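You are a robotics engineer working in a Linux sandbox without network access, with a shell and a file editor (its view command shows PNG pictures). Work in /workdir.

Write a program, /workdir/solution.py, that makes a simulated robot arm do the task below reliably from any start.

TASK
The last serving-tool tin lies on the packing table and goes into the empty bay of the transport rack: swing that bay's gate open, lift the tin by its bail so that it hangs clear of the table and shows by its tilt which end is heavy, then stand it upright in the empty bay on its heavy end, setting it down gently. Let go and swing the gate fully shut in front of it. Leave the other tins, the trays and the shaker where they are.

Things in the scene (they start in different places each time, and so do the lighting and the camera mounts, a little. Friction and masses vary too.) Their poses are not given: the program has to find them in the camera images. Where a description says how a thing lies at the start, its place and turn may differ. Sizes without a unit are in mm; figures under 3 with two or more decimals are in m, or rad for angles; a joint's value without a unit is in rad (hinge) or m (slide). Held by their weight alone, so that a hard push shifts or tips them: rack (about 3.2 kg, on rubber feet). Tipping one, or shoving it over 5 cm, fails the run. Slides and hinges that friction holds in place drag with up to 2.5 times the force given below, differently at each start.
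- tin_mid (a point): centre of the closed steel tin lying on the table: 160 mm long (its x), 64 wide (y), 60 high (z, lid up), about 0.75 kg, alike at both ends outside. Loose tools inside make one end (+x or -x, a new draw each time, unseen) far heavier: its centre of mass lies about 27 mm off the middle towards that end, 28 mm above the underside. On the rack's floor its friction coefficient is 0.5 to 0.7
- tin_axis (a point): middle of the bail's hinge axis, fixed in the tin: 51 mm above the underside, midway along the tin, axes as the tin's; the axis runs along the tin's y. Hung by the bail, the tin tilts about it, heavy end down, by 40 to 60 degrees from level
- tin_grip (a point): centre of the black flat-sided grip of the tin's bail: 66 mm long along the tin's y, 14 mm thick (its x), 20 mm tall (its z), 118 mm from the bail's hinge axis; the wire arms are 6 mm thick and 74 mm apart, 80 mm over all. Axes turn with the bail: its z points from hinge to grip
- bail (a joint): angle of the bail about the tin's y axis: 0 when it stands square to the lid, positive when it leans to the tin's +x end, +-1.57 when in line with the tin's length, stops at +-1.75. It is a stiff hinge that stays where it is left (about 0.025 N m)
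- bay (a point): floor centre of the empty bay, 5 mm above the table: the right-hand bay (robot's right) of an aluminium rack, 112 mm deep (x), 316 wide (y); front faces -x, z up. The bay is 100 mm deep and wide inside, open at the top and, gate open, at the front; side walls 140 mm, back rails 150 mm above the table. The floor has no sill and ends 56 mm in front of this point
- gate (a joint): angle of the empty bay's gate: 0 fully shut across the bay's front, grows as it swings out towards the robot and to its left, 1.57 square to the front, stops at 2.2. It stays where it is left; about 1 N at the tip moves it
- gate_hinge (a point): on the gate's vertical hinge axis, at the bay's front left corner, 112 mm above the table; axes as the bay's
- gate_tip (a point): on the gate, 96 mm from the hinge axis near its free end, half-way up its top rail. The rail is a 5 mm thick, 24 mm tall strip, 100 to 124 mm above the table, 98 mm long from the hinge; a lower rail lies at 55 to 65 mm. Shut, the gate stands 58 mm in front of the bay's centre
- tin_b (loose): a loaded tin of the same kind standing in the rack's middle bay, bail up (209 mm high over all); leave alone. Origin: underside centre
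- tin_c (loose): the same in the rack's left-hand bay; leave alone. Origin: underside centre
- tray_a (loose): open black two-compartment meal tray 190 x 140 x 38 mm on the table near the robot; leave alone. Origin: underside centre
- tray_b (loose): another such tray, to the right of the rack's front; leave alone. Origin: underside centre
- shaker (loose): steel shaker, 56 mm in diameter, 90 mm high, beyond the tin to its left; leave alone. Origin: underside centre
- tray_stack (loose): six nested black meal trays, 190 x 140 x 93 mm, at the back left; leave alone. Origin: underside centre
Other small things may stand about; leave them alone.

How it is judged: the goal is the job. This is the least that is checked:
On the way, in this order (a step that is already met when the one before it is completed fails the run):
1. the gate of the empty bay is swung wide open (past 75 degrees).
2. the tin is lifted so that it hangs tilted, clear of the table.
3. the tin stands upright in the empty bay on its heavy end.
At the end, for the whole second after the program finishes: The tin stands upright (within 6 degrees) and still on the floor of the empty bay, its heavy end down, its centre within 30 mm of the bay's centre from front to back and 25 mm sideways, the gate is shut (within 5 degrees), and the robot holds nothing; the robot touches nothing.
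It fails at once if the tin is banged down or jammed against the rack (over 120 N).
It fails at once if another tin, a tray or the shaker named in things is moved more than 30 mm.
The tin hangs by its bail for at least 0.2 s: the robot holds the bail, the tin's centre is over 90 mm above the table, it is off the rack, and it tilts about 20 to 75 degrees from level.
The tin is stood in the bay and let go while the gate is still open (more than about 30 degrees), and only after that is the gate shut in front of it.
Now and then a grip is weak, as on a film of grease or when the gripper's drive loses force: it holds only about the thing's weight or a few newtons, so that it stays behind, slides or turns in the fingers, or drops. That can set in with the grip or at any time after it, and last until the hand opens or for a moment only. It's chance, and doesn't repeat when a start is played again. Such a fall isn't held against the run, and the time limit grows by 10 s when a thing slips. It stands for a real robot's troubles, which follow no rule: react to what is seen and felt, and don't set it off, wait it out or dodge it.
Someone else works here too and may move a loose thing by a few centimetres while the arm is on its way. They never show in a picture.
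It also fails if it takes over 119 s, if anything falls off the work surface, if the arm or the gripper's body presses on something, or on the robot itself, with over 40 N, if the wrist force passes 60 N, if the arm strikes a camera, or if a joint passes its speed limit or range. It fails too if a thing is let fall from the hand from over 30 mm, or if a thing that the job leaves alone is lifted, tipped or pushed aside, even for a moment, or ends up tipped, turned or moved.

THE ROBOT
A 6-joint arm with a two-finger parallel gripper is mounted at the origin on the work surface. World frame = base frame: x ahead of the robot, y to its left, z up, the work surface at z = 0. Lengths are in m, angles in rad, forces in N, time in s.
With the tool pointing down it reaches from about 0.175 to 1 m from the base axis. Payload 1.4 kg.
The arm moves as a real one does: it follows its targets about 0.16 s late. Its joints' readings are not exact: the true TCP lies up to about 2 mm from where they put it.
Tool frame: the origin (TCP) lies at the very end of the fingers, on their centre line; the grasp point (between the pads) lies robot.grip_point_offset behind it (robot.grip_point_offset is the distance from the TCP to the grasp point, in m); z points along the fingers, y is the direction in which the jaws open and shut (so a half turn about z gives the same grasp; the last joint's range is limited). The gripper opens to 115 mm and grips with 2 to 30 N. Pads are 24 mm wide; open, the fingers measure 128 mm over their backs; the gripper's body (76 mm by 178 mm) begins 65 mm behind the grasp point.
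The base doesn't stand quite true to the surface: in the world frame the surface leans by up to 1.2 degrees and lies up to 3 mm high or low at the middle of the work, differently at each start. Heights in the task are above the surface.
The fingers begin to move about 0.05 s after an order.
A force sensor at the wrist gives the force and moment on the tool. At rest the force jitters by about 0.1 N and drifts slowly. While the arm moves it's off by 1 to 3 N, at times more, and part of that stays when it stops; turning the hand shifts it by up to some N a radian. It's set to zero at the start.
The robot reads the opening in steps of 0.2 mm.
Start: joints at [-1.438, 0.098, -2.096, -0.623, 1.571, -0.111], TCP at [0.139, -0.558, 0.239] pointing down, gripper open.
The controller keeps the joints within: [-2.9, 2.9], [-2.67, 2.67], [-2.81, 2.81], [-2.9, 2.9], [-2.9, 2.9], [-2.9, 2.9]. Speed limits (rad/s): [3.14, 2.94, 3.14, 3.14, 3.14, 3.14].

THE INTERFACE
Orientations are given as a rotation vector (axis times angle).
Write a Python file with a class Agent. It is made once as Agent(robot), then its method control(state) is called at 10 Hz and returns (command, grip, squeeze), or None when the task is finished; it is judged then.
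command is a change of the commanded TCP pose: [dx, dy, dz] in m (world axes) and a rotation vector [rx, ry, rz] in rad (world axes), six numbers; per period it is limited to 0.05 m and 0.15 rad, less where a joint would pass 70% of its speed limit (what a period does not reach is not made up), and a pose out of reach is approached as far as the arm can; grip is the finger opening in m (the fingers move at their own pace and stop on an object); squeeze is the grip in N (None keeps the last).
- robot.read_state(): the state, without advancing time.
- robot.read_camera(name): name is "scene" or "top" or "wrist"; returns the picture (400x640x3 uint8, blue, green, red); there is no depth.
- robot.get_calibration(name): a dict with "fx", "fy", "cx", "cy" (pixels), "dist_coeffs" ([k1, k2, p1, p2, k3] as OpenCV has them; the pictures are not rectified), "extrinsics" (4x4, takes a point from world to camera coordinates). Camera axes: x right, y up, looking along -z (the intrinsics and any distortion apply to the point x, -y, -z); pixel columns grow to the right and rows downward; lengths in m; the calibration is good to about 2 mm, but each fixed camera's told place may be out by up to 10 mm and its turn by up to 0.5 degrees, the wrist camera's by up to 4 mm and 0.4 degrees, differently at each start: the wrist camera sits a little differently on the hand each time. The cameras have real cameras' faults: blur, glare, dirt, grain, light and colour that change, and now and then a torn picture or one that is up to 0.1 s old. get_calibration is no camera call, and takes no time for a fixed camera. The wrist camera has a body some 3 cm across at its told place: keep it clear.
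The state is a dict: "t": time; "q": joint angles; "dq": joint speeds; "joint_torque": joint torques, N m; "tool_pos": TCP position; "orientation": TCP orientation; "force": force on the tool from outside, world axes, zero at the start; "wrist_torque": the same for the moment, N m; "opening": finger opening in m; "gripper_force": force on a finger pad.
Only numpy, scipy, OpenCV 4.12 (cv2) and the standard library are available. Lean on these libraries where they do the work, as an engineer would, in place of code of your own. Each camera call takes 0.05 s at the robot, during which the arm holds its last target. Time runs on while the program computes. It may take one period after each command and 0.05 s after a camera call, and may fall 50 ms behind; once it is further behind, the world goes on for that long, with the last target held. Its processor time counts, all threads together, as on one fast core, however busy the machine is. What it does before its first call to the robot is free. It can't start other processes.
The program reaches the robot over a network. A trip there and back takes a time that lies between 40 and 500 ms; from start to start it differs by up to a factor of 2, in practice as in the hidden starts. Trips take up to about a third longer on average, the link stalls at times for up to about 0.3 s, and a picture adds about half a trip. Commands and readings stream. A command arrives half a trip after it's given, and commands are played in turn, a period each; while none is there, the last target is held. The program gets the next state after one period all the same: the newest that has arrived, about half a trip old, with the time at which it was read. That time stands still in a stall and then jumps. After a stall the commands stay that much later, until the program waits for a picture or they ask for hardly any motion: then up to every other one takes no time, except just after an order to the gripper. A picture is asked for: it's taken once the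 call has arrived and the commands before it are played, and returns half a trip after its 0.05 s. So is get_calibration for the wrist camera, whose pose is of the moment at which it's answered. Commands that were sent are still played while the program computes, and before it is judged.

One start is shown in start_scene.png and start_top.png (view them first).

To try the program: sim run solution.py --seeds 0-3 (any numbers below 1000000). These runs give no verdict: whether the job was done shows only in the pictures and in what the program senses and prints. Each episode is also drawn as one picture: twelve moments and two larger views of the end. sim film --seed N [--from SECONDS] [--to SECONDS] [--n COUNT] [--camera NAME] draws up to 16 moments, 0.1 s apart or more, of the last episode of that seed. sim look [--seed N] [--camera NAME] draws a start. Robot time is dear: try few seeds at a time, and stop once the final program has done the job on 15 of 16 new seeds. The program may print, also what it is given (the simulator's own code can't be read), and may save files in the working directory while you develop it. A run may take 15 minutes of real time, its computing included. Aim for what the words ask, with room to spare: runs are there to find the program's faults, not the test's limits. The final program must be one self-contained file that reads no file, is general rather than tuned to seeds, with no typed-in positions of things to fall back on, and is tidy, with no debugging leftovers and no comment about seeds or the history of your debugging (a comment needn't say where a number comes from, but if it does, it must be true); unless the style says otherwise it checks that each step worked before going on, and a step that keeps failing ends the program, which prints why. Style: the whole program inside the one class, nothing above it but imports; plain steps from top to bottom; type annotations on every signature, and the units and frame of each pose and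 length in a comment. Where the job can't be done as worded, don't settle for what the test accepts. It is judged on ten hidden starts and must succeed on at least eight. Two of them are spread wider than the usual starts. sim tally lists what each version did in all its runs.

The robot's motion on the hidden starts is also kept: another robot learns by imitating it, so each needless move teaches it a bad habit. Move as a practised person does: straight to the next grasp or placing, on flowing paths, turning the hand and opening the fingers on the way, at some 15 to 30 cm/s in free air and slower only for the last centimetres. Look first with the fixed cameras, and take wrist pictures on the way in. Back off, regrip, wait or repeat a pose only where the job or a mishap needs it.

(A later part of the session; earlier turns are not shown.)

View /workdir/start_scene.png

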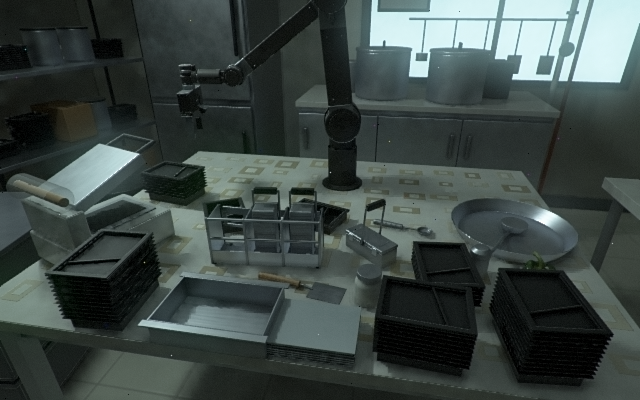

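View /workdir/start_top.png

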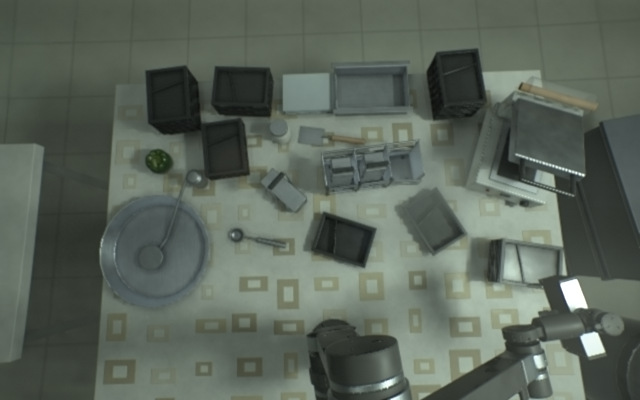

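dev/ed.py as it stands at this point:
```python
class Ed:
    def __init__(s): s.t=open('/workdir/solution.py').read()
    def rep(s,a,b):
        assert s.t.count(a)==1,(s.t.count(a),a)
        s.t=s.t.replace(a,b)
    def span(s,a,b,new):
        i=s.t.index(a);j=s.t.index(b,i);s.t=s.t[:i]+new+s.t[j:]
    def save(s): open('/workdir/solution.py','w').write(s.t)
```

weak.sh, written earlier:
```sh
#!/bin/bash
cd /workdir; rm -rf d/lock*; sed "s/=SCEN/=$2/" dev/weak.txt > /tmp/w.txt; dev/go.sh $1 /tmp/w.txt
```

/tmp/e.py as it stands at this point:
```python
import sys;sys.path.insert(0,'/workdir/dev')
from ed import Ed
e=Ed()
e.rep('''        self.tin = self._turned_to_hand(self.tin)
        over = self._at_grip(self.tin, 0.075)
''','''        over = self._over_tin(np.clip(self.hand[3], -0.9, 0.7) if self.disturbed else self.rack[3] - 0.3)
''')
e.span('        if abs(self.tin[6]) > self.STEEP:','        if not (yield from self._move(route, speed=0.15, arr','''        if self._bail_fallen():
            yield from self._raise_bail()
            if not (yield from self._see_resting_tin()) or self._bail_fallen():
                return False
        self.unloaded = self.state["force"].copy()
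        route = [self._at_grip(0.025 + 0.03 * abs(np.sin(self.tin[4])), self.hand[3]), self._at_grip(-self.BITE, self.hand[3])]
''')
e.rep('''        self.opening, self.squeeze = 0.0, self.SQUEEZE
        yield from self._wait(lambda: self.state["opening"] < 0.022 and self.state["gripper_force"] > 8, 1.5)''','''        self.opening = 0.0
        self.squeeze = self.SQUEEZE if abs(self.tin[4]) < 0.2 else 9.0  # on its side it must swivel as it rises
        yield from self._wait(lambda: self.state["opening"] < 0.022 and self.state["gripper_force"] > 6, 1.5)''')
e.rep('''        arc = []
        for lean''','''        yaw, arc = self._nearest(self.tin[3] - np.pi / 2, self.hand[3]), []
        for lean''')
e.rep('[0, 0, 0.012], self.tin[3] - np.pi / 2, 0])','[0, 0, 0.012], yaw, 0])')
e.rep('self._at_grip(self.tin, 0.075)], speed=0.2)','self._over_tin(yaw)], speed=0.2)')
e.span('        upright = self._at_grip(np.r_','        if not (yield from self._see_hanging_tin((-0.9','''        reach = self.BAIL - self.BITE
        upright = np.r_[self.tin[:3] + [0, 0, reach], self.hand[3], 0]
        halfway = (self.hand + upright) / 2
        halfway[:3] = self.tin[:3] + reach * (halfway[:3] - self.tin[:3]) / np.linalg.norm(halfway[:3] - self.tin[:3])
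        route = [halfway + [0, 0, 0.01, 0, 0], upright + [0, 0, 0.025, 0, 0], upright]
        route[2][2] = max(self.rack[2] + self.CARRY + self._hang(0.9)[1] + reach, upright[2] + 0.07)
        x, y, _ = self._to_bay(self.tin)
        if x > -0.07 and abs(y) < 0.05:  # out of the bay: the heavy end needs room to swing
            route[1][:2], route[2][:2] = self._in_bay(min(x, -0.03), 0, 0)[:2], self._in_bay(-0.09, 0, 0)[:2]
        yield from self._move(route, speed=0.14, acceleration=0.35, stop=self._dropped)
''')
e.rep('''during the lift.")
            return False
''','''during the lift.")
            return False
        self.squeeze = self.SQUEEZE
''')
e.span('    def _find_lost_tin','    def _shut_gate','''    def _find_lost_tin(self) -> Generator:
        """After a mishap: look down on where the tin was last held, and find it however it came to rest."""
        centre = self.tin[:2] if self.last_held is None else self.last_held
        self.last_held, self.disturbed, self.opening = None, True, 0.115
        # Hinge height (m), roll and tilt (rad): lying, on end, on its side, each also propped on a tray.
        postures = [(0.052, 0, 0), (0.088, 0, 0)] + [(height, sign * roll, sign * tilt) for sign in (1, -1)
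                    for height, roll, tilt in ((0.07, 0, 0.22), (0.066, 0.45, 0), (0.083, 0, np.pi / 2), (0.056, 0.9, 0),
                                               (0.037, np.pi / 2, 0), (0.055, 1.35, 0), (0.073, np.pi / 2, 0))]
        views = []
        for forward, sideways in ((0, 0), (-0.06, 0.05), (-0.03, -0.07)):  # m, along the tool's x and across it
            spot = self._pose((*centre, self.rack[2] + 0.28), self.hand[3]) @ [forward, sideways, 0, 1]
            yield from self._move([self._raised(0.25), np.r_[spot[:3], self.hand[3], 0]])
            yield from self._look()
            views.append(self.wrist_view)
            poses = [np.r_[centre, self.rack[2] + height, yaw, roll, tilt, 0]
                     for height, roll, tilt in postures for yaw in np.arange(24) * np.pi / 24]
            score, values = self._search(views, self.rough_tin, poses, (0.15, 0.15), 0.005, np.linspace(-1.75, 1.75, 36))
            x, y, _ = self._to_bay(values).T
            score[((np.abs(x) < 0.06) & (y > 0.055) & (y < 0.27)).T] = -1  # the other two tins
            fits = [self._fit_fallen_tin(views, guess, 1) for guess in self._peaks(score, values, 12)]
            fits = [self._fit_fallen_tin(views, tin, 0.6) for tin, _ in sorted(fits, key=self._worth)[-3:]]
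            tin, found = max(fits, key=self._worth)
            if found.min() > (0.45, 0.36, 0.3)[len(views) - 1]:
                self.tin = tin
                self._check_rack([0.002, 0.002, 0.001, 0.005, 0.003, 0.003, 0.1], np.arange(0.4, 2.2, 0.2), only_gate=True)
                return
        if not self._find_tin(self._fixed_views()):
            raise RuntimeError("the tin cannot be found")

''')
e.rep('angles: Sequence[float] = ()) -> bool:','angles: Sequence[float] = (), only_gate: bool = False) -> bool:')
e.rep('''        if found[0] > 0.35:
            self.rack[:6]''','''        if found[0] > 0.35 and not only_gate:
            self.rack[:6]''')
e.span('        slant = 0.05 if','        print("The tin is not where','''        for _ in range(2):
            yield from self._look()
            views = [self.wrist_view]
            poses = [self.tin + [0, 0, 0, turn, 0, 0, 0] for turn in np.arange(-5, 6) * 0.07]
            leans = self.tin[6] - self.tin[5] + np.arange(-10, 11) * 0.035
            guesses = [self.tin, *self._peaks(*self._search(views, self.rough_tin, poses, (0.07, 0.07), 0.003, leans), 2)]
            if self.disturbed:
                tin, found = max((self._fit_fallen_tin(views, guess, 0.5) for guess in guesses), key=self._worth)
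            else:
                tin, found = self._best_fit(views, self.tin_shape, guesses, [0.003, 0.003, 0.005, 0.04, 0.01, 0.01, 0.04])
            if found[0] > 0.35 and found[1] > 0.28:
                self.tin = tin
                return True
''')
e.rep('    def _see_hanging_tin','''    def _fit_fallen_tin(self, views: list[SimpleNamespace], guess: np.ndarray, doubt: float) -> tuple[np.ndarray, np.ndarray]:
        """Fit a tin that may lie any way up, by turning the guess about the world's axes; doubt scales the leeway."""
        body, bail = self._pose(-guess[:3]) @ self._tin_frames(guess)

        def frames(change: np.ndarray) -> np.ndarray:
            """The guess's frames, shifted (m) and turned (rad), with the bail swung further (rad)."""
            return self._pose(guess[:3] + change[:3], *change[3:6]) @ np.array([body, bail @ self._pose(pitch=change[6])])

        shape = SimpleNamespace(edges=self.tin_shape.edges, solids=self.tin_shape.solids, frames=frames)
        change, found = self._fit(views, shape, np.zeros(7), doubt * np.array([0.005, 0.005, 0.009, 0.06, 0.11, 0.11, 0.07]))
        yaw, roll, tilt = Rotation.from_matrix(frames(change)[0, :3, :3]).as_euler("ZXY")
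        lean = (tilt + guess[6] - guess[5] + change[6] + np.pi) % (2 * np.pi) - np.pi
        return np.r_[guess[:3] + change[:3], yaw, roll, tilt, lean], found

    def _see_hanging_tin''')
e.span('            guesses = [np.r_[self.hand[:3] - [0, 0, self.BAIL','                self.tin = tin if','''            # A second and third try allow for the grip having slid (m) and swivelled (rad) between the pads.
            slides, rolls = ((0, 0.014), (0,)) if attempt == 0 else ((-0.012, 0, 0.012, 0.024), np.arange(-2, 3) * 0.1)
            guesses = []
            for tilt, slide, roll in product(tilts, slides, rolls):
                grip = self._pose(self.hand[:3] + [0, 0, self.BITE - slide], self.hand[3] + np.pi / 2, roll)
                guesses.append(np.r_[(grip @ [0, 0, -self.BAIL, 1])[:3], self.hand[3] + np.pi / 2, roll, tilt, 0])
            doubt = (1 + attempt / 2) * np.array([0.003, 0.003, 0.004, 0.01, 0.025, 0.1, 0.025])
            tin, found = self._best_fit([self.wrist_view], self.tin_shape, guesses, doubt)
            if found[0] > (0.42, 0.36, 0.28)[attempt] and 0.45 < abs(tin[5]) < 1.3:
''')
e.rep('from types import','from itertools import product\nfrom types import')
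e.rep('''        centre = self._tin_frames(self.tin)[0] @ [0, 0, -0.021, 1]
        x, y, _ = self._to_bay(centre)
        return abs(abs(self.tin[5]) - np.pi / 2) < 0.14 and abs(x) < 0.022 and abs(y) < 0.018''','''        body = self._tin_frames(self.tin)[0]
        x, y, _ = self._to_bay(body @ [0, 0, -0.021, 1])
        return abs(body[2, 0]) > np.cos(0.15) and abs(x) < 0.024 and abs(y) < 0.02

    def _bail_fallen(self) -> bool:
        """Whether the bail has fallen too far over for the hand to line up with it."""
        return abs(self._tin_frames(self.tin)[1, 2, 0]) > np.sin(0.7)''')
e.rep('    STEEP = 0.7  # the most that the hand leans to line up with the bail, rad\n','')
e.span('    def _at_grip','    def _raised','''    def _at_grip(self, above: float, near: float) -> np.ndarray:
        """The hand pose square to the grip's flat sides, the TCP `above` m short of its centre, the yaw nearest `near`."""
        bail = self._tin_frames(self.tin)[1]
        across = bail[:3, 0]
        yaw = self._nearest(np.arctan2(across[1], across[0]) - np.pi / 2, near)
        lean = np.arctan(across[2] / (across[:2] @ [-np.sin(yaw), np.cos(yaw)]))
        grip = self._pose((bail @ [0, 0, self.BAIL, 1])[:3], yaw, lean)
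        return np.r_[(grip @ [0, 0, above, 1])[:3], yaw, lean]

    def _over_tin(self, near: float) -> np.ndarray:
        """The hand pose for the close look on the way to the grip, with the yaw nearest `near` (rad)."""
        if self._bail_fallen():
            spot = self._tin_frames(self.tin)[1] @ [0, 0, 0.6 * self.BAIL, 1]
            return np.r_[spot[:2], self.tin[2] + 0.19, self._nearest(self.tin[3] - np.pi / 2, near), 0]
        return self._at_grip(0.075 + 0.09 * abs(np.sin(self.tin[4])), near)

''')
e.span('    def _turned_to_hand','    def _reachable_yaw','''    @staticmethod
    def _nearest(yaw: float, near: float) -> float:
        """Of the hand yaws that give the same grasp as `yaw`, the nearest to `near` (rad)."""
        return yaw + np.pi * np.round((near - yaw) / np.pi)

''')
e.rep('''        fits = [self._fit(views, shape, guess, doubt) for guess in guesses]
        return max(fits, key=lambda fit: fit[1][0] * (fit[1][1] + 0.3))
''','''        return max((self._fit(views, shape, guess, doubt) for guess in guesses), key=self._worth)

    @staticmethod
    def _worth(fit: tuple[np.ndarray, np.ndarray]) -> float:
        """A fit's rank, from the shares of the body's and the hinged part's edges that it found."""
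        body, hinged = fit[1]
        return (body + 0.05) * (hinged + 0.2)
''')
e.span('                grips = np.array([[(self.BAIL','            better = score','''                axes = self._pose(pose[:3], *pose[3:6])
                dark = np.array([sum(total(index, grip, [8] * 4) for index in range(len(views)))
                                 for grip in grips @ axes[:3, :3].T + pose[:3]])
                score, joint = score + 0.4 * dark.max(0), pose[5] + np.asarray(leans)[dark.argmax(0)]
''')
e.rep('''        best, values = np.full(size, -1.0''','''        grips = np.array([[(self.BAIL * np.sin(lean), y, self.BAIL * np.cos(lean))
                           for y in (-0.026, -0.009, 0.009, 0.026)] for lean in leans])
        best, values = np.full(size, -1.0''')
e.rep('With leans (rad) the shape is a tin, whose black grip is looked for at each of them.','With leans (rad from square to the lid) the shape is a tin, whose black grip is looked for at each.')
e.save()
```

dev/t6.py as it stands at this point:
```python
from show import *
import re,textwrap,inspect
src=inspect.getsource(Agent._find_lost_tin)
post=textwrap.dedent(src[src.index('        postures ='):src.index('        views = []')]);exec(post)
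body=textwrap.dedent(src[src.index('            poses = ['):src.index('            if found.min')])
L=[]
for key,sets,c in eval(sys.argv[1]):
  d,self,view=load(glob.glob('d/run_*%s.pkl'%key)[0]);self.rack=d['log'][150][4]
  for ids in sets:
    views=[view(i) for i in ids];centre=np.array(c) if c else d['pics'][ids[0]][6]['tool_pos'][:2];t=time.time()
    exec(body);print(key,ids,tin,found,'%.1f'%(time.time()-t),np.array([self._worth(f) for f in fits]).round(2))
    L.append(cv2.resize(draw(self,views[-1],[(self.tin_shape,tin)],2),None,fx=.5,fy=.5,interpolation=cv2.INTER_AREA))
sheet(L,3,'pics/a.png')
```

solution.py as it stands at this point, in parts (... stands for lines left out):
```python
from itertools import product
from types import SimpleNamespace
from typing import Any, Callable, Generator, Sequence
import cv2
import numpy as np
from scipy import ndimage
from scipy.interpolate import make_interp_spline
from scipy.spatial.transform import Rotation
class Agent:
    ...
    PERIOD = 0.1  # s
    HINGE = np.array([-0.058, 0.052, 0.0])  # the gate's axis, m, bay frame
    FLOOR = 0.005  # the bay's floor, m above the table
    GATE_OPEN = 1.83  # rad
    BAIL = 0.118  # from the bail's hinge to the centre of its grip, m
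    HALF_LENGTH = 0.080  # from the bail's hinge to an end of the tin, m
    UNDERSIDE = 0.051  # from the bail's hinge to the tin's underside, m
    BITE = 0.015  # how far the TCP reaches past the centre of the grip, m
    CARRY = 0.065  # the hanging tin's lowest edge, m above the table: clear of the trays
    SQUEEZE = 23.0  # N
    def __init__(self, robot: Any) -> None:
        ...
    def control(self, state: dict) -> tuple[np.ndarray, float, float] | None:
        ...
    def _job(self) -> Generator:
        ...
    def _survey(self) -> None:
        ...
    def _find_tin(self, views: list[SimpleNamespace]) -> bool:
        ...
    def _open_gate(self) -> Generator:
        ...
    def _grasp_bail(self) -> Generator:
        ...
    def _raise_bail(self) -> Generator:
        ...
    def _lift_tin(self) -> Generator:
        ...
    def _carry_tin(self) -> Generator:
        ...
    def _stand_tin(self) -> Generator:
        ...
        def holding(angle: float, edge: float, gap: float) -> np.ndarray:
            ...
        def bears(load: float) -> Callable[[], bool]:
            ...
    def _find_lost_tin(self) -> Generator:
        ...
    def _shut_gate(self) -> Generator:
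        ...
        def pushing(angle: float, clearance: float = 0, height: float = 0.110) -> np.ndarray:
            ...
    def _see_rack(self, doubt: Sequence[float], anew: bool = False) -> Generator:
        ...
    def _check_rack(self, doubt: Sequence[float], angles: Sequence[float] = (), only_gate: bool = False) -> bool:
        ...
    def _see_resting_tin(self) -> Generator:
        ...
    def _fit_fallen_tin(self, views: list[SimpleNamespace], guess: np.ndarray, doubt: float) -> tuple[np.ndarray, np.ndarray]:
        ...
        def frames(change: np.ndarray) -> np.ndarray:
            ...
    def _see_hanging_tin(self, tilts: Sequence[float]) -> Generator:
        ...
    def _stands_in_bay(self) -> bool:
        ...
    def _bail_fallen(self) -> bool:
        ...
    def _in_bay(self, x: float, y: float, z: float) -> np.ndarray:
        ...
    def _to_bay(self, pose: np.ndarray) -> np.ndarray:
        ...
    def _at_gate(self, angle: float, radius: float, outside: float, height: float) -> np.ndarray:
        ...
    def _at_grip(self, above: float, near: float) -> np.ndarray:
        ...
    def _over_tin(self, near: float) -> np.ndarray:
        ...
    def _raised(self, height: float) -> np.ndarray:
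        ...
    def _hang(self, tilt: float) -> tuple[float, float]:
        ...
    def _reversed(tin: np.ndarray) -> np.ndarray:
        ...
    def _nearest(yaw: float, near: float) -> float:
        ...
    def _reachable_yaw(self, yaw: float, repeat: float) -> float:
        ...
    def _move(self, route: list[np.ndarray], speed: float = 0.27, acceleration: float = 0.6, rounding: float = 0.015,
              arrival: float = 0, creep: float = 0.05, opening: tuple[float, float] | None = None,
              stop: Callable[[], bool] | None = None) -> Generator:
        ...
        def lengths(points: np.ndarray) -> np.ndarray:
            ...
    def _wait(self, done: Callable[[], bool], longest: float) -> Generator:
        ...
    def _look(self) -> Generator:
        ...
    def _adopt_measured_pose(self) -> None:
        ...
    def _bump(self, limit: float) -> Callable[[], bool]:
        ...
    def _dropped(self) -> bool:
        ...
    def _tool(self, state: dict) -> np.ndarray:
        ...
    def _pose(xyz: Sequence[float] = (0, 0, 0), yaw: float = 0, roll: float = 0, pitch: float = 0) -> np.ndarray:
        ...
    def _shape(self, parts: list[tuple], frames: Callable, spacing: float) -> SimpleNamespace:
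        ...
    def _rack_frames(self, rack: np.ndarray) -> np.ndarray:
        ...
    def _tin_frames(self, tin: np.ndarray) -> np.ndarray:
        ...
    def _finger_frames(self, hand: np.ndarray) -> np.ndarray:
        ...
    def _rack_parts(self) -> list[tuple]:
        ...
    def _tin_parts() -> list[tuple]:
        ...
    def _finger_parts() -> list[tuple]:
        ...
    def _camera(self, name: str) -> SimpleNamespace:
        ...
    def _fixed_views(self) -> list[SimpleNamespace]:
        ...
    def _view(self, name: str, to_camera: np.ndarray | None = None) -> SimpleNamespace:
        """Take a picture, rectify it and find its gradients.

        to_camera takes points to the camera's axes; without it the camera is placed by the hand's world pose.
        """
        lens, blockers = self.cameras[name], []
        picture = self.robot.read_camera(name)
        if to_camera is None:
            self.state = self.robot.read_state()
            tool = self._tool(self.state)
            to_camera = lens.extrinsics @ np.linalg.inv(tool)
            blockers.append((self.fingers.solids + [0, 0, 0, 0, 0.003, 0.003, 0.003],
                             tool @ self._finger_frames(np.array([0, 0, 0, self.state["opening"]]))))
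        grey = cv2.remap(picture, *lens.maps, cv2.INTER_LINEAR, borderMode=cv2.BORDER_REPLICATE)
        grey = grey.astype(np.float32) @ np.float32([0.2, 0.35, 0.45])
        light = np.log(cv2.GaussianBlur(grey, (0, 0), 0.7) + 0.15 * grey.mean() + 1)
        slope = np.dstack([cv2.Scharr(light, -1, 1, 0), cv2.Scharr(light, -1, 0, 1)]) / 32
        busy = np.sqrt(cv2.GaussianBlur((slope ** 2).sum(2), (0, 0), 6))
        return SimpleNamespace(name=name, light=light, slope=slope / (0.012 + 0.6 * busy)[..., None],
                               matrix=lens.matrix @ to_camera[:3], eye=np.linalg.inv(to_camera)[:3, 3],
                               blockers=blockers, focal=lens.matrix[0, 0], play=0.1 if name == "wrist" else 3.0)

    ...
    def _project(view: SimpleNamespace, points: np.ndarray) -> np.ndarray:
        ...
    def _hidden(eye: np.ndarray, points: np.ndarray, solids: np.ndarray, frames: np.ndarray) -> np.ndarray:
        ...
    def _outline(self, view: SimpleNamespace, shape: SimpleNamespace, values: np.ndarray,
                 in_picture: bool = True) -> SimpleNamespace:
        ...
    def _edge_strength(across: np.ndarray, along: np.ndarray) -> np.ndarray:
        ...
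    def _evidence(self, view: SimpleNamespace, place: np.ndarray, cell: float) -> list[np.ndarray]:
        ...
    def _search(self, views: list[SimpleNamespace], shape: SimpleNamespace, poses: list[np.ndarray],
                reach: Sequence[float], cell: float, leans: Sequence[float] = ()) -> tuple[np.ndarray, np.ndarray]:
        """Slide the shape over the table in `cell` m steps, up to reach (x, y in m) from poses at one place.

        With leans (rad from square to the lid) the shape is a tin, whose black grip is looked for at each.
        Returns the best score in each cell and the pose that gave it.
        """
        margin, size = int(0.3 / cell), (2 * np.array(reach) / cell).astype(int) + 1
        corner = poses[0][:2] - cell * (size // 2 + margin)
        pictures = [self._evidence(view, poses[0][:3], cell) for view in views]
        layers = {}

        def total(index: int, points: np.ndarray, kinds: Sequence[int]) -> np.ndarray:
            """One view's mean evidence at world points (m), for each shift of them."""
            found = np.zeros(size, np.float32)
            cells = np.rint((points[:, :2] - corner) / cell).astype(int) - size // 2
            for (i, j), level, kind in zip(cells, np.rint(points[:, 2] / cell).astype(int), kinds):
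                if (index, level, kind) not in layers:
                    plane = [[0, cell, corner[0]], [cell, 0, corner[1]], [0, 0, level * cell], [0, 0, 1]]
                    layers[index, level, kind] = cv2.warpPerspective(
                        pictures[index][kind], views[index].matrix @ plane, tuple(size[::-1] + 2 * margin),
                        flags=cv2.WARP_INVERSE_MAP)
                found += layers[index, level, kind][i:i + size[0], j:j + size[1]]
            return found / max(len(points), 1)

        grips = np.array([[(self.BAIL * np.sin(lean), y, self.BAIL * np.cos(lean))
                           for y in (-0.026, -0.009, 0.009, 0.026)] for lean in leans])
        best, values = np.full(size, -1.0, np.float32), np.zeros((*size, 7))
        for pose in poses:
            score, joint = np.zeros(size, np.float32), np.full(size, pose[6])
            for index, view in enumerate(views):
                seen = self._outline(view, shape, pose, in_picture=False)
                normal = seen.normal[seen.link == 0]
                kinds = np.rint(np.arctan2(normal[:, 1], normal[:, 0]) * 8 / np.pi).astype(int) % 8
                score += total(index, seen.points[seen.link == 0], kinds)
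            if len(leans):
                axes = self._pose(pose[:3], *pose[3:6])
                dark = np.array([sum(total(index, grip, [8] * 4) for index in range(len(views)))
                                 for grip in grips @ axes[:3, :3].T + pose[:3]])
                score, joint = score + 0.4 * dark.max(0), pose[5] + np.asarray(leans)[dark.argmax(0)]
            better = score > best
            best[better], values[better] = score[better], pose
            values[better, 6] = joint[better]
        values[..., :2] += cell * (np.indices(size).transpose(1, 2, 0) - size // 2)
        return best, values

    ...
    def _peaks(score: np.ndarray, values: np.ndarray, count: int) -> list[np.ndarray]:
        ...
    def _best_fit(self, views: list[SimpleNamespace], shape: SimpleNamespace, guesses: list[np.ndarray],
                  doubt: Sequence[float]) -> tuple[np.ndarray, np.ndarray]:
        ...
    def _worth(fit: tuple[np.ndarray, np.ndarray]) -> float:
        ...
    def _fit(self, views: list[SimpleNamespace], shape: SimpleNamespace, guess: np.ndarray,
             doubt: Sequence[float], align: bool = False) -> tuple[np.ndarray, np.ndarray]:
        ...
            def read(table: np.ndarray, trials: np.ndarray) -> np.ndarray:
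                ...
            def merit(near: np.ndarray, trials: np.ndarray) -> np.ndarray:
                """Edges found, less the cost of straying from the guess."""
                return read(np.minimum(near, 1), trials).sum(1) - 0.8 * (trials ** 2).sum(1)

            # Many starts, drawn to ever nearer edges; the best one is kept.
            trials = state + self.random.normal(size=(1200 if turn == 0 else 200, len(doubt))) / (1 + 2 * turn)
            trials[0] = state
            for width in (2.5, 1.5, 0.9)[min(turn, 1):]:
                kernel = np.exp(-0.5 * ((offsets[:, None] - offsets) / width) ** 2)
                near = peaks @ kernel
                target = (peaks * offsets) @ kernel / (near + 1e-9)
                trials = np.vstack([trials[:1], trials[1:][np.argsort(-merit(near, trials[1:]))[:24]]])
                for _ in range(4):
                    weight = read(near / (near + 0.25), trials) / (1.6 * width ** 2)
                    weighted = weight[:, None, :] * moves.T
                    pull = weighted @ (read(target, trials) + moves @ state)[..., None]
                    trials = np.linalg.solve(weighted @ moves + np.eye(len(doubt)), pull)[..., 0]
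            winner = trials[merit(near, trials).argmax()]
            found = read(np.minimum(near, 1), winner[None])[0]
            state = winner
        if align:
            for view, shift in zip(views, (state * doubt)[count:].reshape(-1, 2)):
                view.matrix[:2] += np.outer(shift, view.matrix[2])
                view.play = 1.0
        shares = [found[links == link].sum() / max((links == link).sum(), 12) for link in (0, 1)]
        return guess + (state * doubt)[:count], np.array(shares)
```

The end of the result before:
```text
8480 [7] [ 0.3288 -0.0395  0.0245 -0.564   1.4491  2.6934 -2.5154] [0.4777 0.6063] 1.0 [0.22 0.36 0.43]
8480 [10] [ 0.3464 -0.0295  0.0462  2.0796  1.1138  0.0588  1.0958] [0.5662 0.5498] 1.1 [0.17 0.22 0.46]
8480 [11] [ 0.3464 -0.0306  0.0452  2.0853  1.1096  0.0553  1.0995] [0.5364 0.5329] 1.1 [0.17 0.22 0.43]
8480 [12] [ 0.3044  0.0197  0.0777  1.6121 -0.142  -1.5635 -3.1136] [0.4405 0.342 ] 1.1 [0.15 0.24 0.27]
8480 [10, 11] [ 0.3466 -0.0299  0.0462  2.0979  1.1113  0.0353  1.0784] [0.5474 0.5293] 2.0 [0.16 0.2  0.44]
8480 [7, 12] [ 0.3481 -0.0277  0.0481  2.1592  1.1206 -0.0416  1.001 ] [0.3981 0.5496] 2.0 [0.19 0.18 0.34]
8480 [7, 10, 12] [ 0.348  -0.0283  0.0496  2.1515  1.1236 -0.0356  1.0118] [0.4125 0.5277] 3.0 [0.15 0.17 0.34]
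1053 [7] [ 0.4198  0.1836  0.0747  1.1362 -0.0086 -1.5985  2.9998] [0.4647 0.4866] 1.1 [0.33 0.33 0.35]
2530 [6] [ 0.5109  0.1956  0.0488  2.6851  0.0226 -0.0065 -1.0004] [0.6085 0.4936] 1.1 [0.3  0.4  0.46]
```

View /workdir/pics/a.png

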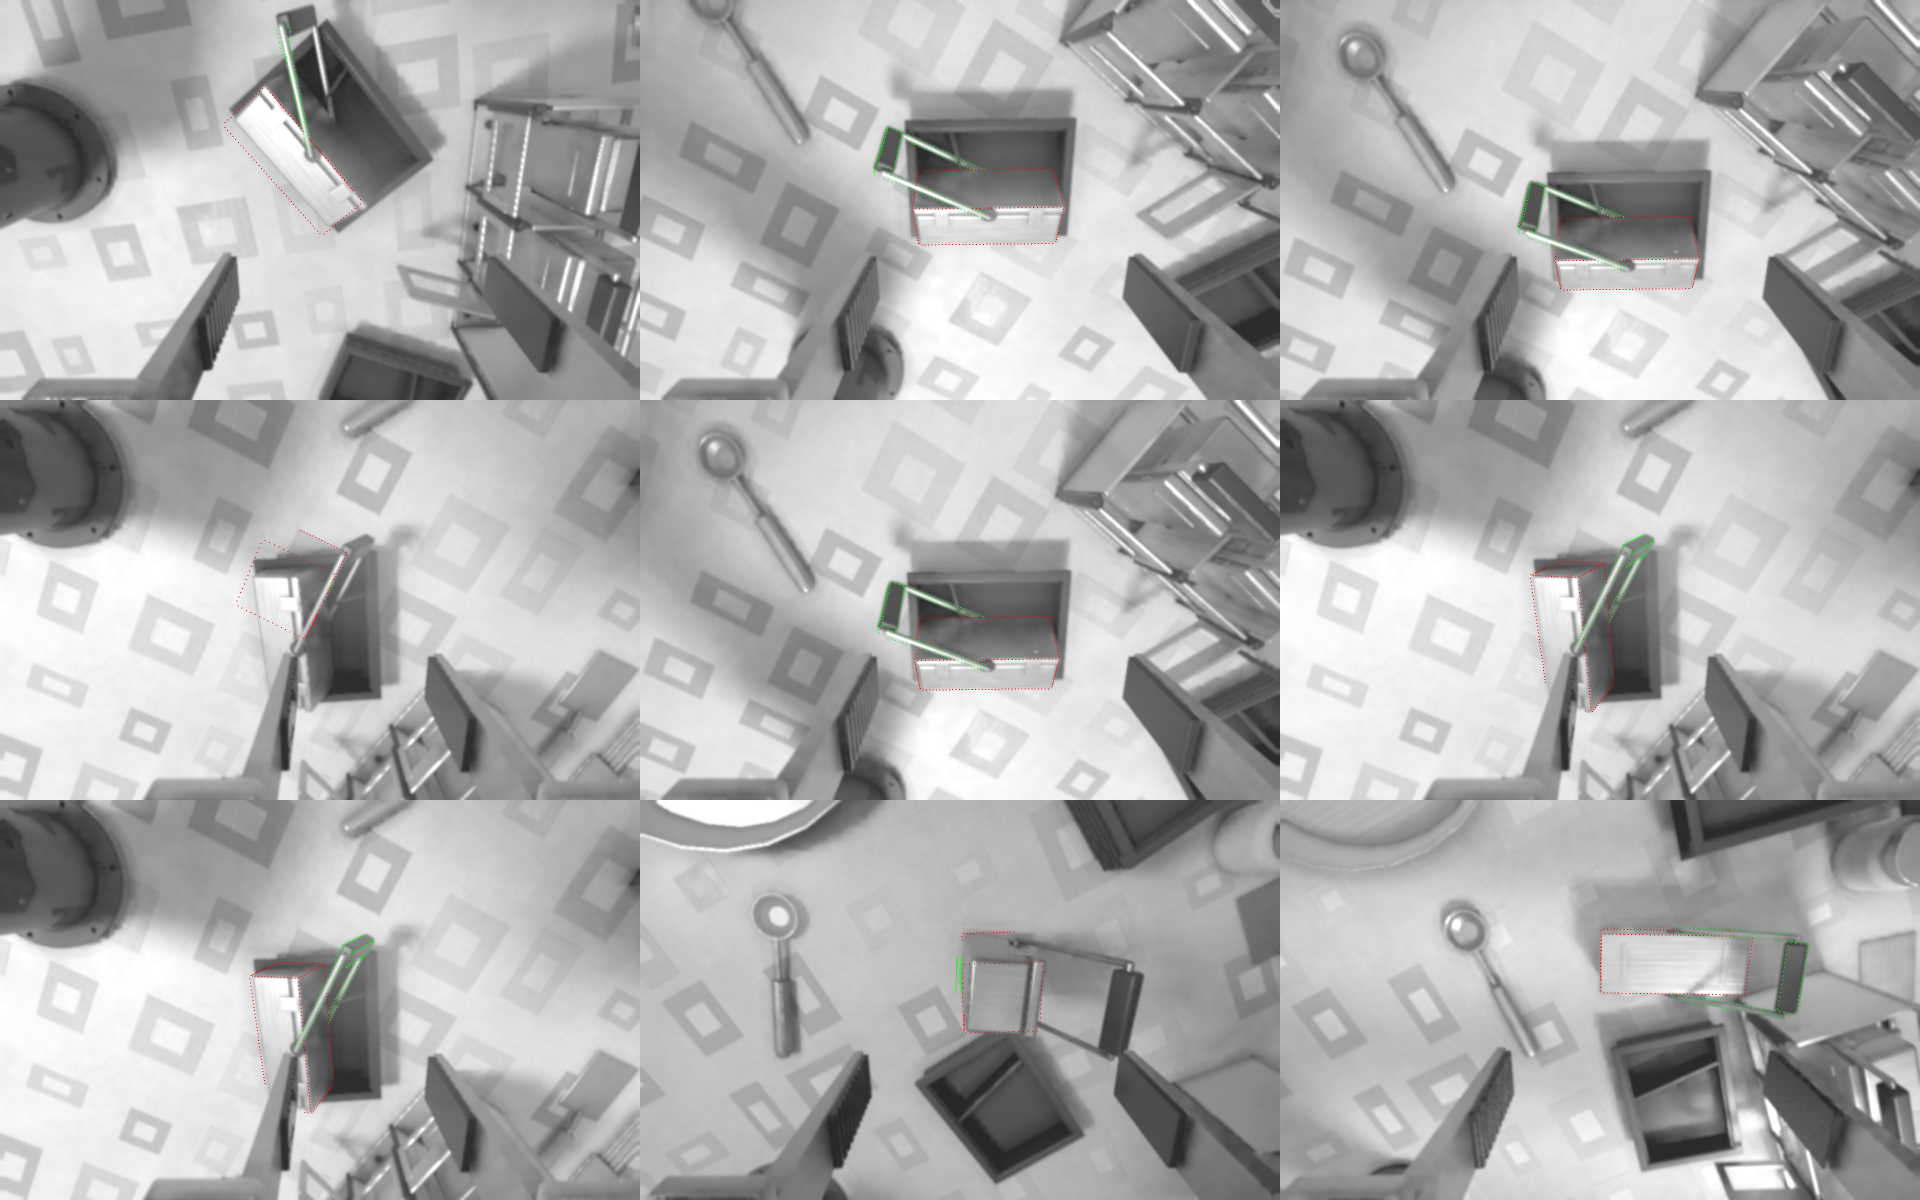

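```bash
cd /workdir; cat > /tmp/e.py <<'E'
import sys;sys.path.insert(0,'/workdir/dev')
from ed import Ed
e=Ed()
e.span('            poses = [np.r_[centre, self.rack[2] + height','                self.tin = tin\n                self._check_rack','''            guesses = []
            for height, roll, tilt in postures:
                poses = [np.r_[centre, self.rack[2] + height, yaw, roll, tilt, 0] for yaw in np.arange(24) * np.pi / 24]
                leans = [lean for lean in np.linspace(-1.75, 1.75, 36) if abs(tilt + lean) < 2]
                score, values = self._search(views, self.rough_tin, poses, (0.15, 0.15), 0.005, leans)
                x, y, _ = self._to_bay(values).T
                score[((np.abs(x) < 0.06) & (y > 0.055) & (y < 0.27)).T] = -1  # the other two tins
                guesses += self._peaks(score, values, 2)
            fits = [self._fit_fallen_tin(views, guess, 1) for guess in guesses]
            fits = [self._fit_fallen_tin(views, tin, 0.6) for tin, _ in sorted(fits, key=self._worth)[-4:]]
            tin, found = max(fits, key=self._worth)
            if found.min() > 0.33 if len(views) > 1 else found.min() > 0.45 and abs(tin[4]) < 0.15:
''')
e.rep('''        shares = [found[links == link].sum() / max((links == link).sum(), 12) for link in (0, 1)]
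        return guess + (state * doubt)[:count], np.array(shares)''','''        fewest = len(views) * np.minimum(0.2 * np.bincount(shape.edges[:, 0].astype(int)), 45)  # a glimpse counts less
        shares = np.bincount(links, found, 2) / np.maximum(np.bincount(links, minlength=2), fewest)
        return guess + (state * doubt)[:count], shares''')
e.rep('''        pictures = [self._evidence(view, poses[0][:3], cell) for view in views]
''','''        for view in views:
            if cell not in view.evidence:
                view.evidence[cell] = self._evidence(view, poses[0][:3], cell)
''')
e.rep('pictures[index][kind], views[index].matrix','views[index].evidence[cell][kind], views[index].matrix')
e.rep('play=0.1 if name == "wrist" else 3.0)','evidence={},\n                               play=0.1 if name == "wrist" else 3.0)')
e.save()
E
python3 /tmp/e.py; sed -i "s/            poses = \['/            guesses = ['/" dev/t6.py;  python3 dev/t6.py "[('8480',[[7],[10],[11],[12],[10,11],[7,12],[7,10,12]],None),('1053',[[7]],None),('2530',[[6]],None)]"; dev/weak.sh 11-14 "[('_carry_tin',16,999),('_carry_tin',11,999),('_carry_tin',22,999),('_stand_tin',0,999)]" | grep -v rough_
```

```text
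8480 [7] [ 0.3467 -0.0276  0.0459  2.1463  1.1094 -0.0258  1.0085] [0.5235 0.5305] 1.8 [0.33 0.32 0.34 0.42]
8480 [10] [ 0.3463 -0.0295  0.0461  2.0798  1.1144  0.0593  1.0943] [0.5692 0.552 ] 1.9 [0.29 0.42 0.46 0.47]
8480 [11] [ 0.3465 -0.0306  0.0454  2.0894  1.1103  0.0489  1.0945] [0.5409 0.5284] 1.9 [0.43 0.42 0.43 0.43]
8480 [12] [ 0.3498 -0.0301  0.0423  2.1001  1.1299  0.0328  1.066 ] [0.5328 0.5383] 1.8 [0.25 0.27 0.28 0.43]
8480 [10, 11] [ 0.3466 -0.0299  0.0462  2.0975  1.1113  0.0361  1.079 ] [0.5461 0.5318] 3.6 [0.27 0.44 0.43 0.44]
8480 [7, 12] [ 0.3481 -0.0277  0.0483  2.1671  1.1195 -0.0509  0.9937] [0.3994 0.5511] 3.7 [0.2  0.2  0.21 0.34]
8480 [7, 10, 12] [ 0.348  -0.0283  0.0498  2.1548  1.1216 -0.0398  1.0092] [0.4127 0.5249] 5.7 [0.15 0.33 0.33 0.34]
1053 [7] [ 0.4794  0.1633  0.0749  2.5787  0.0841 -1.7661 -0.1423] [0.3573 0.6079] 2.0 [0.25 0.33 0.3  0.32]
2530 [6] [ 0.511   0.1957  0.049   2.686   0.0248 -0.0043 -0.9909] [0.6045 0.5024] 2.0 [0.36 0.37 0.46 0.45]
seed 11: ran (90.91 s, 13.72 s of it while the program computed)
  peaks (forces smoothed over 0.04 s; joint_speed as a share of its limit): {'wrist_N': 8.08, 'joint_speed': 0.54}
  printed:
    0.1 fingers [-0.0043  0.0024 -0.0008  0.1151] [0.69 0.74]
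    SCENARIO ('_carry_tin', 22, 999)
    5.4 rack_shape [ 0.548  -0.2839  0.0009 -0.1179 -0.0008 -0.0089  0.0662] [0.53 0.53]
    9.1 rack_shape [ 0.5498 -0.282  -0.0016 -0.1292  0.0007 -0.0087  1.8145] [0.51 0.33]
    12.7 tin_shape [ 0.5209  0.1239  0.0435  1.8565  0.0102 -0.0062  0.3067] [0.64 0.64]
    17.0 tin_shape [ 0.5194  0.1237  0.1543  1.8721  0.0181 -0.9206 -0.0061] [0.57 0.29]
    WEAK at 19.3167
    The tin slipped out of the fingers on the way.
    21.5 tin_shape [ 0.2408 -0.2732  0.0534  0.5469 -0.0459  0.1588 -1.3666] [0.5  0.62]
    21.5 tin_shape [ 0.2435 -0.2702  0.0608  0.5572 -0.2357 -0.0122 -1.6646] [0.64 0.58]
    21.5 tin_shape [ 0.2423 -0.2733  0.0422  0.5198 -0.0217 -0.0287 -1.1355] [0.7  0.71]
    21.5 tin_shape [ 0.2422 -0.2734  0.0421  0.5209 -0.0195 -0.0223 -1.1461] [0.7  0.71]
    21.5 rack_shape [ 0.5529 -0.2814 -0.0018 -0.1274 -0.002  -0.0144  1.8197] [0.5  0.47]
    26.4 tin_shape [ 0.2419 -0.2717  0.0444  0.5295 -0.0189 -0.0739 -1.2046] [0.71 0.62]
    26.4 tin_shape [ 0.243  -0.2719  0.0426  0.5145 -0.0089  0.0744 -1.1804] [0.66 0.65]
    26.4 tin_shape [ 0.2546 -0.3026  0.0443  0.3494 -0.0519 -0.0442 -1.461 ] [0.12 0.15]
    The bail has fallen over: raising it.
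    33.6 tin_shape [ 0.2419 -0.2729  0.0444  0.5242 -0.0255 -0.0339 -0.0214] [0.65 0.09]
    33.6 tin_shape [ 0.311  -0.3348  0.0464  0.5185 -0.0254 -0.0389  0.3469] [0.18 0.02]
    33.6 tin_shape [ 0.229  -0.2856  0.031   0.5339 -0.1517 -0.2373 -0.5381] [0.52 0.35]
    The fingers missed the bail.
    40.6 tin_shape [ 0.2362 -0.2743  0.0478  0.6183 -0.1693  0.2954 -1.3376] [0.46 0.58]
    40.6 tin_shape [ 0.2419 -0.2741  0.043   0.5283 -0.0204 -0.0202 -1.192 ] [0.62 0.67]
    40.6 tin_shape [ 0.242  -0.274   0.0433  0.5285 -0.0197 -0.0225 -1.1959] [0.62 0.68]
    40.6 tin_shape [ 0.2419 -0.2741  0.0431  0.5283 -0.0203 -0.02   -1.1935] [0.62 0.68]
    40.6 rack_shape [ 0.5536 -0.2814 -0.0032 -0.1263 -0.0012 -0.0165  1.803 ] [0.46 0.38]
    46.2 tin_shape [ 0.2422 -0.2718  0.0443  0.5309 -0.0192 -0.0611 -1.2162] [0.72 0.59]
    46.2 tin_shape [ 0.2427 -0.2718  0.0441  0.525  -0.015  -0.0067 -1.2148] [0.67 0.63]
    46.2 tin_shape [ 0.2617 -0.3077  0.0413  0.1772 -0.1104 -0.0694 -1.3077] [0.07 0.14]
    The bail has fallen over: raising it.
    53.5 tin_shape [ 0.2418 -0.273   0.0433  0.5262 -0.0275 -0.0281 -0.0219] [0.65 0.08]
    53.5 tin_shape [ 0.31   -0.3345  0.0475  0.5402 -0.0322 -0.0791  0.2636] [0.19 0.01]
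    53.5 tin_shape [ 0.2377 -0.2736  0.0472  0.5382 -0.0477 -0.1585 -0.5341] [0.5  0.23]
    54.0 tin_shape [ 0.2418 -0.2727  0.0448  0.5232 -0.0344 -0.0333 -0.0189] [0.64 0.09]
    54.0 tin_shape [ 0.3105 -0.3351  0.0464  0.5335 -0.0268 -0.0662  0.3266] [0.19 0.03]
    54.0 tin_shape [ 0.2418 -0.2732  0.0427  0.5221 -0.0313 -0.0309 -0.3274] [0.64 0.11]
    The tin is not where it was.
    56.8 tin_shape [ 0.2428 -0.2709  0.0468  0.5079 -0.0002  0.1147 -1.1702] [0.57 0.66]
    56.8 tin_shape [ 0.2435 -0.2688  0.0497  0.5749 -0.1064  0.2599 -1.3026] [0.55 0.65]
    56.8 tin_shape [ 0.2419 -0.2714  0.0455  0.5245 -0.0127 -0.0927 -1.1916] [0.71 0.63]
    56.8 tin_shape [ 0.2424 -0.2713  0.0456  0.5152 -0.0074  0.036  -1.1755] [0.62 0.66]
    56.8 rack_shape [ 0.5518 -0.2798 -0.0001 -0.1286  0.0039 -0.0104  1.8179] [0.5  0.35]
    61.3 tin_shape [ 0.2419 -0.2717  0.0446  0.5303 -0.0187 -0.0772 -1.2073] [0.75 0.61]
    61.3 tin_shape [ 0.2421 -0.2717  0.0458  0.5366 -0.0137 -0.058  -1.2522] [0.73 0.61]
    61.3 tin_shape [ 0.2568 -0.3025  0.0494  0.3429 -0.0645 -0.1462 -1.5051] [0.13 0.14]
    The bail has fallen over: raising it.
    68.8 tin_shape [ 0.2418 -0.2727  0.0449  0.5246 -0.0315 -0.0342 -0.0191] [0.66 0.08]
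    68.8 tin_shape [ 0.3093 -0.3381  0.0411  0.5194 -0.0327 -0.0535  0.3539] [0.18 0.01]
    68.8 tin_shape [ 0.2419 -0.2732  0.0436  0.5255 -0.0286 -0.0306  0.1325] [0.64 0.03]
    69.4 tin_shape [ 0.2419 -0.273   0.0441  0.5242 -0.0265 -0.0336 -0.0218] [0.67 0.07]
    69.4 tin_shape [ 0.3113 -0.3357  0.0441  0.5203 -0.032  -0.0547  0.3459] [0.18 0.01]
    69.4 tin_shape [ 0.242  -0.273   0.044   0.5263 -0.0285 -0.0293  0.1326] [0.67 0.03]
    The tin is not where it was.
    72.1 tin_shape [ 0.2437 -0.2704  0.0493  0.5052 -0.0068  0.2116 -1.1842] [0.51 0.62]
    72.1 tin_shape [ 0.2441 -0.2701  0.0511  0.5001  0.0047  0.2438 -1.1985] [0.52 0.63]
    72.1 tin_shape [ 0.2422 -0.2714  0.0453  0.5185 -0.0115 -0.0103 -1.1813] [0.65 0.66]
    72.1 tin_shape [ 0.2417 -0.2714  0.0459  0.527  -0.013  -0.1045 -1.1978] [0.72 0.68]
    72.1 rack_shape [ 0.5519 -0.2796 -0.     -0.1256  0.0039 -0.0091  1.8206] [0.5  0.32]
    76.8 tin_shape [ 0.2418 -0.2716  0.045   0.5315 -0.0181 -0.089  -1.2122] [0.73 0.6 ]
    76.8 tin_shape [ 0.2423 -0.2717  0.0453  0.5335 -0.014  -0.0472 -1.2431] [0.72 0.6 ]
    76.8 tin_shape [ 0.2471 -0.3106  0.043   0.1969  0.0552 -0.1139 -1.5575] [0.08 0.14]
    The bail has fallen over: raising it.
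    84.0 tin_shape [ 0.2418 -0.2725  0.0451  0.523  -0.0336 -0.0371 -0.0178] [0.65 0.09]
    84.0 tin_shape [ 0.3099 -0.3349  0.0463  0.528  -0.0391 -0.0744  0.3293] [0.18 0.03]
    84.0 tin_shape [ 0.2782 -0.2524  0.0447  0.4995 -0.0263  0.0126  0.3793] [0.44 0.14]
    84.6 tin_shape [ 0.2419 -0.2729  0.0443  0.5252 -0.0277 -0.0362 -0.0229] [0.67 0.07]
    84.6 tin_shape [ 0.3102 -0.3354  0.0459  0.5283 -0.0315 -0.0687  0.3301] [0.18 0.02]
    84.6 tin_shape [ 0.2422 -0.2733  0.0439  0.5282 -0.0121 -0.0294  0.1514] [0.66 0.02]
    The tin is not where it was.
    87.3 tin_shape [ 0.2437 -0.2689  0.0499  0.571  -0.0967  0.2593 -1.3071] [0.55 0.65]
    87.3 tin_shape [ 0.2423 -0.2714  0.0454  0.5178 -0.009   0.0152 -1.1826] [0.63 0.66]
    87.3 tin_shape [ 0.2417 -0.2713  0.046   0.5263 -0.0144 -0.1073 -1.1996] [0.72 0.68]
    87.3 tin_shape [ 0.2422 -0.2715  0.0451  0.5185 -0.0108 -0.0225 -1.182 ] [0.67 0.65]
    87.3 rack_shape [ 0.5522 -0.2795 -0.0003 -0.1276  0.0031 -0.0109  1.8131] [0.51 0.33]
    Gave up: the tin could not be stood in the bay.
    /workdir/d/run_224509200.pkl
    {'open_': 5.7, 'grasp': 3.2, 'lift_': 8.5, 'carry': 8.7, 'find_': 2.3, '': 1.3} maxq6 2.90
seed 12: ran (35.58 s, 11.95 s of it while the program computed)
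  peaks (forces smoothed over 0.04 s; joint_speed as a share of its limit): {'wrist_N': 7.64, 'joint_speed': 0.33}
  printed:
    0.1 fingers [ 0.0002  0.0008 -0.0041  0.1151] [0.63 0.54]
    SCENARIO ('_carry_tin', 16, 999)
    5.1 rack_shape [ 0.6028 -0.1638  0.0041 -0.0824 -0.0054 -0.0224  0.2531] [0.56 0.47]
    8.4 rack_shape [ 0.6027 -0.1625  0.0037 -0.089  -0.0063 -0.0187  1.8328] [0.5  0.31]
    12.4 tin_shape [0.456  0.2237 0.0408 2.7012 0.0144 0.0054 0.1325] [0.65 0.6 ]
    16.4 tin_shape [ 0.4566  0.2199  0.1621  2.6988 -0.0022  1.0019  0.0111] [0.52 0.38]
    WEAK at 18.0583
    The tin slipped out of the fingers on the way.
    19.9 tin_shape [ 0.4275 -0.033   0.0607  1.2538 -0.1207  0.2783  0.8843] [0.49 0.25]
    19.9 tin_shape [ 0.4239 -0.0258  0.0954  1.319  -0.1847 -0.1754  1.3376] [0.39 0.3 ]
    19.9 tin_shape [ 0.4279 -0.0243  0.0362  1.2186 -0.084   0.171   0.9279] [0.53 0.25]
    19.9 tin_shape [ 0.4637  0.0762  0.0811  1.3881  0.0068  1.5518 -0.181 ] [0.28 0.61]
    23.0 tin_shape [ 0.4206 -0.0253  0.0927  1.2888 -0.5051 -0.1659  1.435 ] [0.32 0.34]
    23.0 tin_shape [ 0.4261 -0.0277  0.0743  1.3485  0.3225  0.1228  1.8438] [0.39 0.29]
    23.0 tin_shape [ 0.4472 -0.0394  0.0495 -0.32    1.3241  1.53    2.9381] [0.64 0.15]
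    23.0 tin_shape [ 0.3902 -0.0233  0.0471  1.9733 -1.3619  0.5684  2.3552] [0.55 0.21]
    27.8 tin_shape [ 0.3909 -0.0223  0.0494  1.8955 -1.3776  0.4976  2.0083] [0.5  0.17]
    27.8 tin_shape [ 0.4322 -0.0269  0.0687  1.3015 -0.2812  0.2623  1.8649] [0.43 0.17]
    27.8 tin_shape [ 0.4477 -0.0388  0.049  -0.2234  1.3441  1.4401  2.7528] [0.62 0.12]
    27.8 tin_shape [ 0.4319 -0.0271  0.0718  1.2222 -0.0254  0.2535  1.1471] [0.59 0.14]
    Gave up: the tin cannot be found.
    /workdir/d/run_224478427.pkl
    {'open_': 4.8, 'grasp': 2.6, 'lift_': 8.3, 'carry': 8.8, 'find_': 1.5, '': 0.6} maxq6 2.05
seed 13: ran (53.49 s, 4.53 s of it while the program computed)
  peaks (forces smoothed over 0.04 s; joint_speed as a share of its limit): {'wrist_N': 9.16, 'joint_speed': 0.38}
  printed:
    0.1 fingers [-0.0012  0.0032 -0.0038  0.1151] [0.72 0.71]
    SCENARIO ('_carry_tin', 11, 999)
    5.8 rack_shape [ 0.6275 -0.1727 -0.0043 -0.0565  0.0042  0.0132  0.2816] [0.53 0.64]
    9.4 rack_shape [ 0.6273 -0.1714 -0.0053 -0.0599  0.005   0.0145  1.8498] [0.49 0.36]
    13.4 tin_shape [ 0.4633  0.2955  0.0467  2.587  -0.0007 -0.002  -0.1653] [0.66 0.66]
    17.6 tin_shape [ 0.464   0.2923  0.1506  2.5751 -0.0088  0.9555  0.0172] [0.58 0.41]
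    WEAK at 18.775
    The tin slipped out of the fingers on the way.
    20.9 tin_shape [ 0.4396  0.0662  0.0568  1.5422  0.1273  0.2108 -0.1998] [0.7  0.38]
    20.9 tin_shape [ 0.4387  0.0941  0.0459  1.5453  0.1285  0.1275 -0.7098] [0.65 0.46]
    20.9 tin_shape [ 0.441   0.0926  0.0603  1.5379  0.1297  0.242  -1.1368] [0.66 0.42]
    20.9 tin_shape [ 0.443   0.0938  0.0622  1.5796  0.0083  0.2423 -1.0868] [0.69 0.47]
    20.9 rack_shape [ 0.6273 -0.1714 -0.0053 -0.0599  0.005   0.0145  0.4   ] [0. 0.]
    25.2 tin_shape [ 0.4419  0.096   0.0666  1.58    0.0016  0.2728 -0.9573] [0.52 0.46]
    25.2 tin_shape [ 0.4413  0.0961  0.0624  1.5795  0.0065  0.2394 -0.9228] [0.56 0.46]
    25.2 tin_shape [ 0.4387  0.06    0.0611  1.5505  0.1507  0.224  -0.7193] [0.59 0.27]
    The bail has fallen over: raising it.
    30.7 tin_shape [0.4409 0.0862 0.0541 1.574  0.1411 0.2789 0.0505] [0.67 0.58]
    30.7 tin_shape [ 0.4436  0.0835  0.0522  1.6096 -0.0754  0.1581  0.0711] [0.65 0.53]
    30.7 tin_shape [ 0.443   0.1081  0.0491  1.6396 -0.0637  0.2448 -0.1359] [0.42 0.16]
    34.8 tin_shape [0.4227 0.0832 0.1437 1.5784 0.001  0.9504 0.0143] [0.57 0.27]
    39.0 tin_shape [ 0.5034 -0.1659  0.1557 -0.0499 -0.0188  0.9517  0.0106] [0.27 0.29]
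    39.4 tin_shape [ 0.5061 -0.1488  0.1578 -0.0703  0.0248  0.9823  0.0163] [0.55 0.58]
    39.4 rack_shape [ 0.6272 -0.1716 -0.0052 -0.058   0.0044  0.0124  1.721 ] [0.5  0.16]
    46.6 tin_shape [ 0.6517 -0.17    0.0794 -0.0486  0.0238  1.5481  0.0267] [0.47 0.63]
    46.6 rack_shape [ 0.6279 -0.1735 -0.006  -0.0566  0.0062  0.0117  1.8448] [0.57 0.45]
    52.0 rack_shape [ 0.6263 -0.1732 -0.0045 -0.0591  0.0028  0.0169 -0.002 ] [0.53 0.44]
    Done: the tin stands in its bay on its heavy end, and the gate is shut.
    /workdir/d/run_224479922.pkl
    {'open_': 5.5, 'grasp': 6.0, 'lift_': 9.5, 'carry': 9.8, 'find_': 2.5, 'stand': 8.8, 'shut_': 5.1, '': 0.8} maxq6 2.02
seed 14: ran (50.93 s, 4.47 s of it while the program computed)
  peaks (forces smoothed over 0.04 s; joint_speed as a share of its limit): {'wrist_N': 9.07, 'joint_speed': 0.46}
  printed:
    0.1 fingers [-0.0027  0.0022 -0.0025  0.1151] [0.61 0.63]
    SCENARIO ('_stand_tin', 0, 999)
    5.4 rack_shape [ 0.6203 -0.1898  0.0017  0.1197 -0.0089 -0.0191  0.3289] [0.56 0.64]
    8.8 rack_shape [ 0.6206 -0.1885  0.001   0.1163 -0.0084 -0.0178  1.822 ] [0.45 0.27]
    12.3 tin_shape [0.451  0.2831 0.0465 2.1235 0.0075 0.0012 0.1142] [0.74 0.56]
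    16.2 tin_shape [ 0.4479  0.2817  0.1515  2.1309 -0.0018 -0.8889 -0.0117] [0.6  0.29]
    20.4 tin_shape [ 0.4923 -0.2036  0.1624  3.253   0.0001 -0.9182  0.0025] [0.54 0.39]
    20.4 rack_shape [ 0.6185 -0.1875  0.0006  0.1203 -0.0063 -0.0093  1.8386] [0.44 0.57]
    WEAK at 20.0583
    The tin slipped out of the fingers in the bay.
    22.0 tin_shape [ 0.4163 -0.2063  0.0588  0.0112 -0.0306  0.082  -1.4578] [0.47 0.63]
    22.0 tin_shape [ 0.4166 -0.2067  0.0512 -0.0007 -0.0114 -0.0857 -1.3436] [0.6  0.57]
    22.0 tin_shape [ 0.4166 -0.2068  0.0503 -0.0027 -0.0113 -0.0867 -1.3255] [0.62 0.57]
    22.0 tin_shape [ 0.4166 -0.2067  0.0505 -0.0033 -0.0117 -0.0821 -1.3264] [0.62 0.58]
    22.0 rack_shape [ 0.6179 -0.1873 -0.0005  0.1232 -0.0044 -0.0046  1.8551] [0.51 0.56]
    26.3 tin_shape [ 0.4169 -0.206   0.0443  0.0028 -0.008  -0.0657 -1.3238] [0.64 0.63]
    26.3 tin_shape [ 0.4171 -0.206   0.0446  0.0022 -0.0069 -0.0493 -1.3256] [0.64 0.62]
    26.3 tin_shape [ 0.4503 -0.2084  0.0402 -0.009  -0.1445 -0.0914 -1.6255] [0.49 0.54]
    The bail has fallen over: raising it.
    32.4 tin_shape [ 0.4186 -0.2058  0.0437  0.0101  0.0095 -0.0641 -0.0419] [0.57 0.6 ]
    32.4 tin_shape [ 0.4456 -0.2056  0.0458 -0.0022  0.0092  0.029  -0.26  ] [0.72 0.52]
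    32.4 tin_shape [ 0.4186 -0.2057  0.0443  0.0066  0.0106 -0.0406 -0.043 ] [0.56 0.58]
    36.3 tin_shape [ 0.4456 -0.2054  0.1593  3.1422  0.0071 -0.9084 -0.0045] [0.59 0.46]
    37.8 tin_shape [ 0.4921 -0.2014  0.1597  3.2612  0.0061 -0.9068 -0.0008] [0.55 0.37]
    37.8 rack_shape [ 0.6182 -0.1877  0.0007  0.1222 -0.0056 -0.0039  1.8378] [0.48 0.58]
    44.2 tin_shape [ 0.6477 -0.1812  0.0865  0.1209  0.0033  1.5118 -0.0422] [0.51 0.69]
    44.2 rack_shape [ 0.6181 -0.1904  0.0001  0.1251 -0.0044 -0.004   1.8609] [0.51 0.47]
    49.4 rack_shape [ 0.6178 -0.1894  0.0003  0.1245 -0.0087 -0.0003  0.0061] [0.43 0.39]
    Done: the tin stands in its bay on its heavy end, and the gate is shut.
    /workdir/d/run_224480780.pkl
    {'open_': 4.6, 'grasp': 9.7, 'lift_': 9.5, 'carry': 9.1, 'stand': 8.6, 'find_': 1.4, 'shut_': 4.3, '': 0.8} maxq6 2.35
seed 11 drawn, picture: /workdir/pics/film_28_11.png
seed 12 drawn, picture: /workdir/pics/film_28_12.png
seed 13 drawn, picture: /workdir/pics/film_28_13.png
seed 14 drawn, picture: /workdir/pics/film_28_14.png
4 run
```

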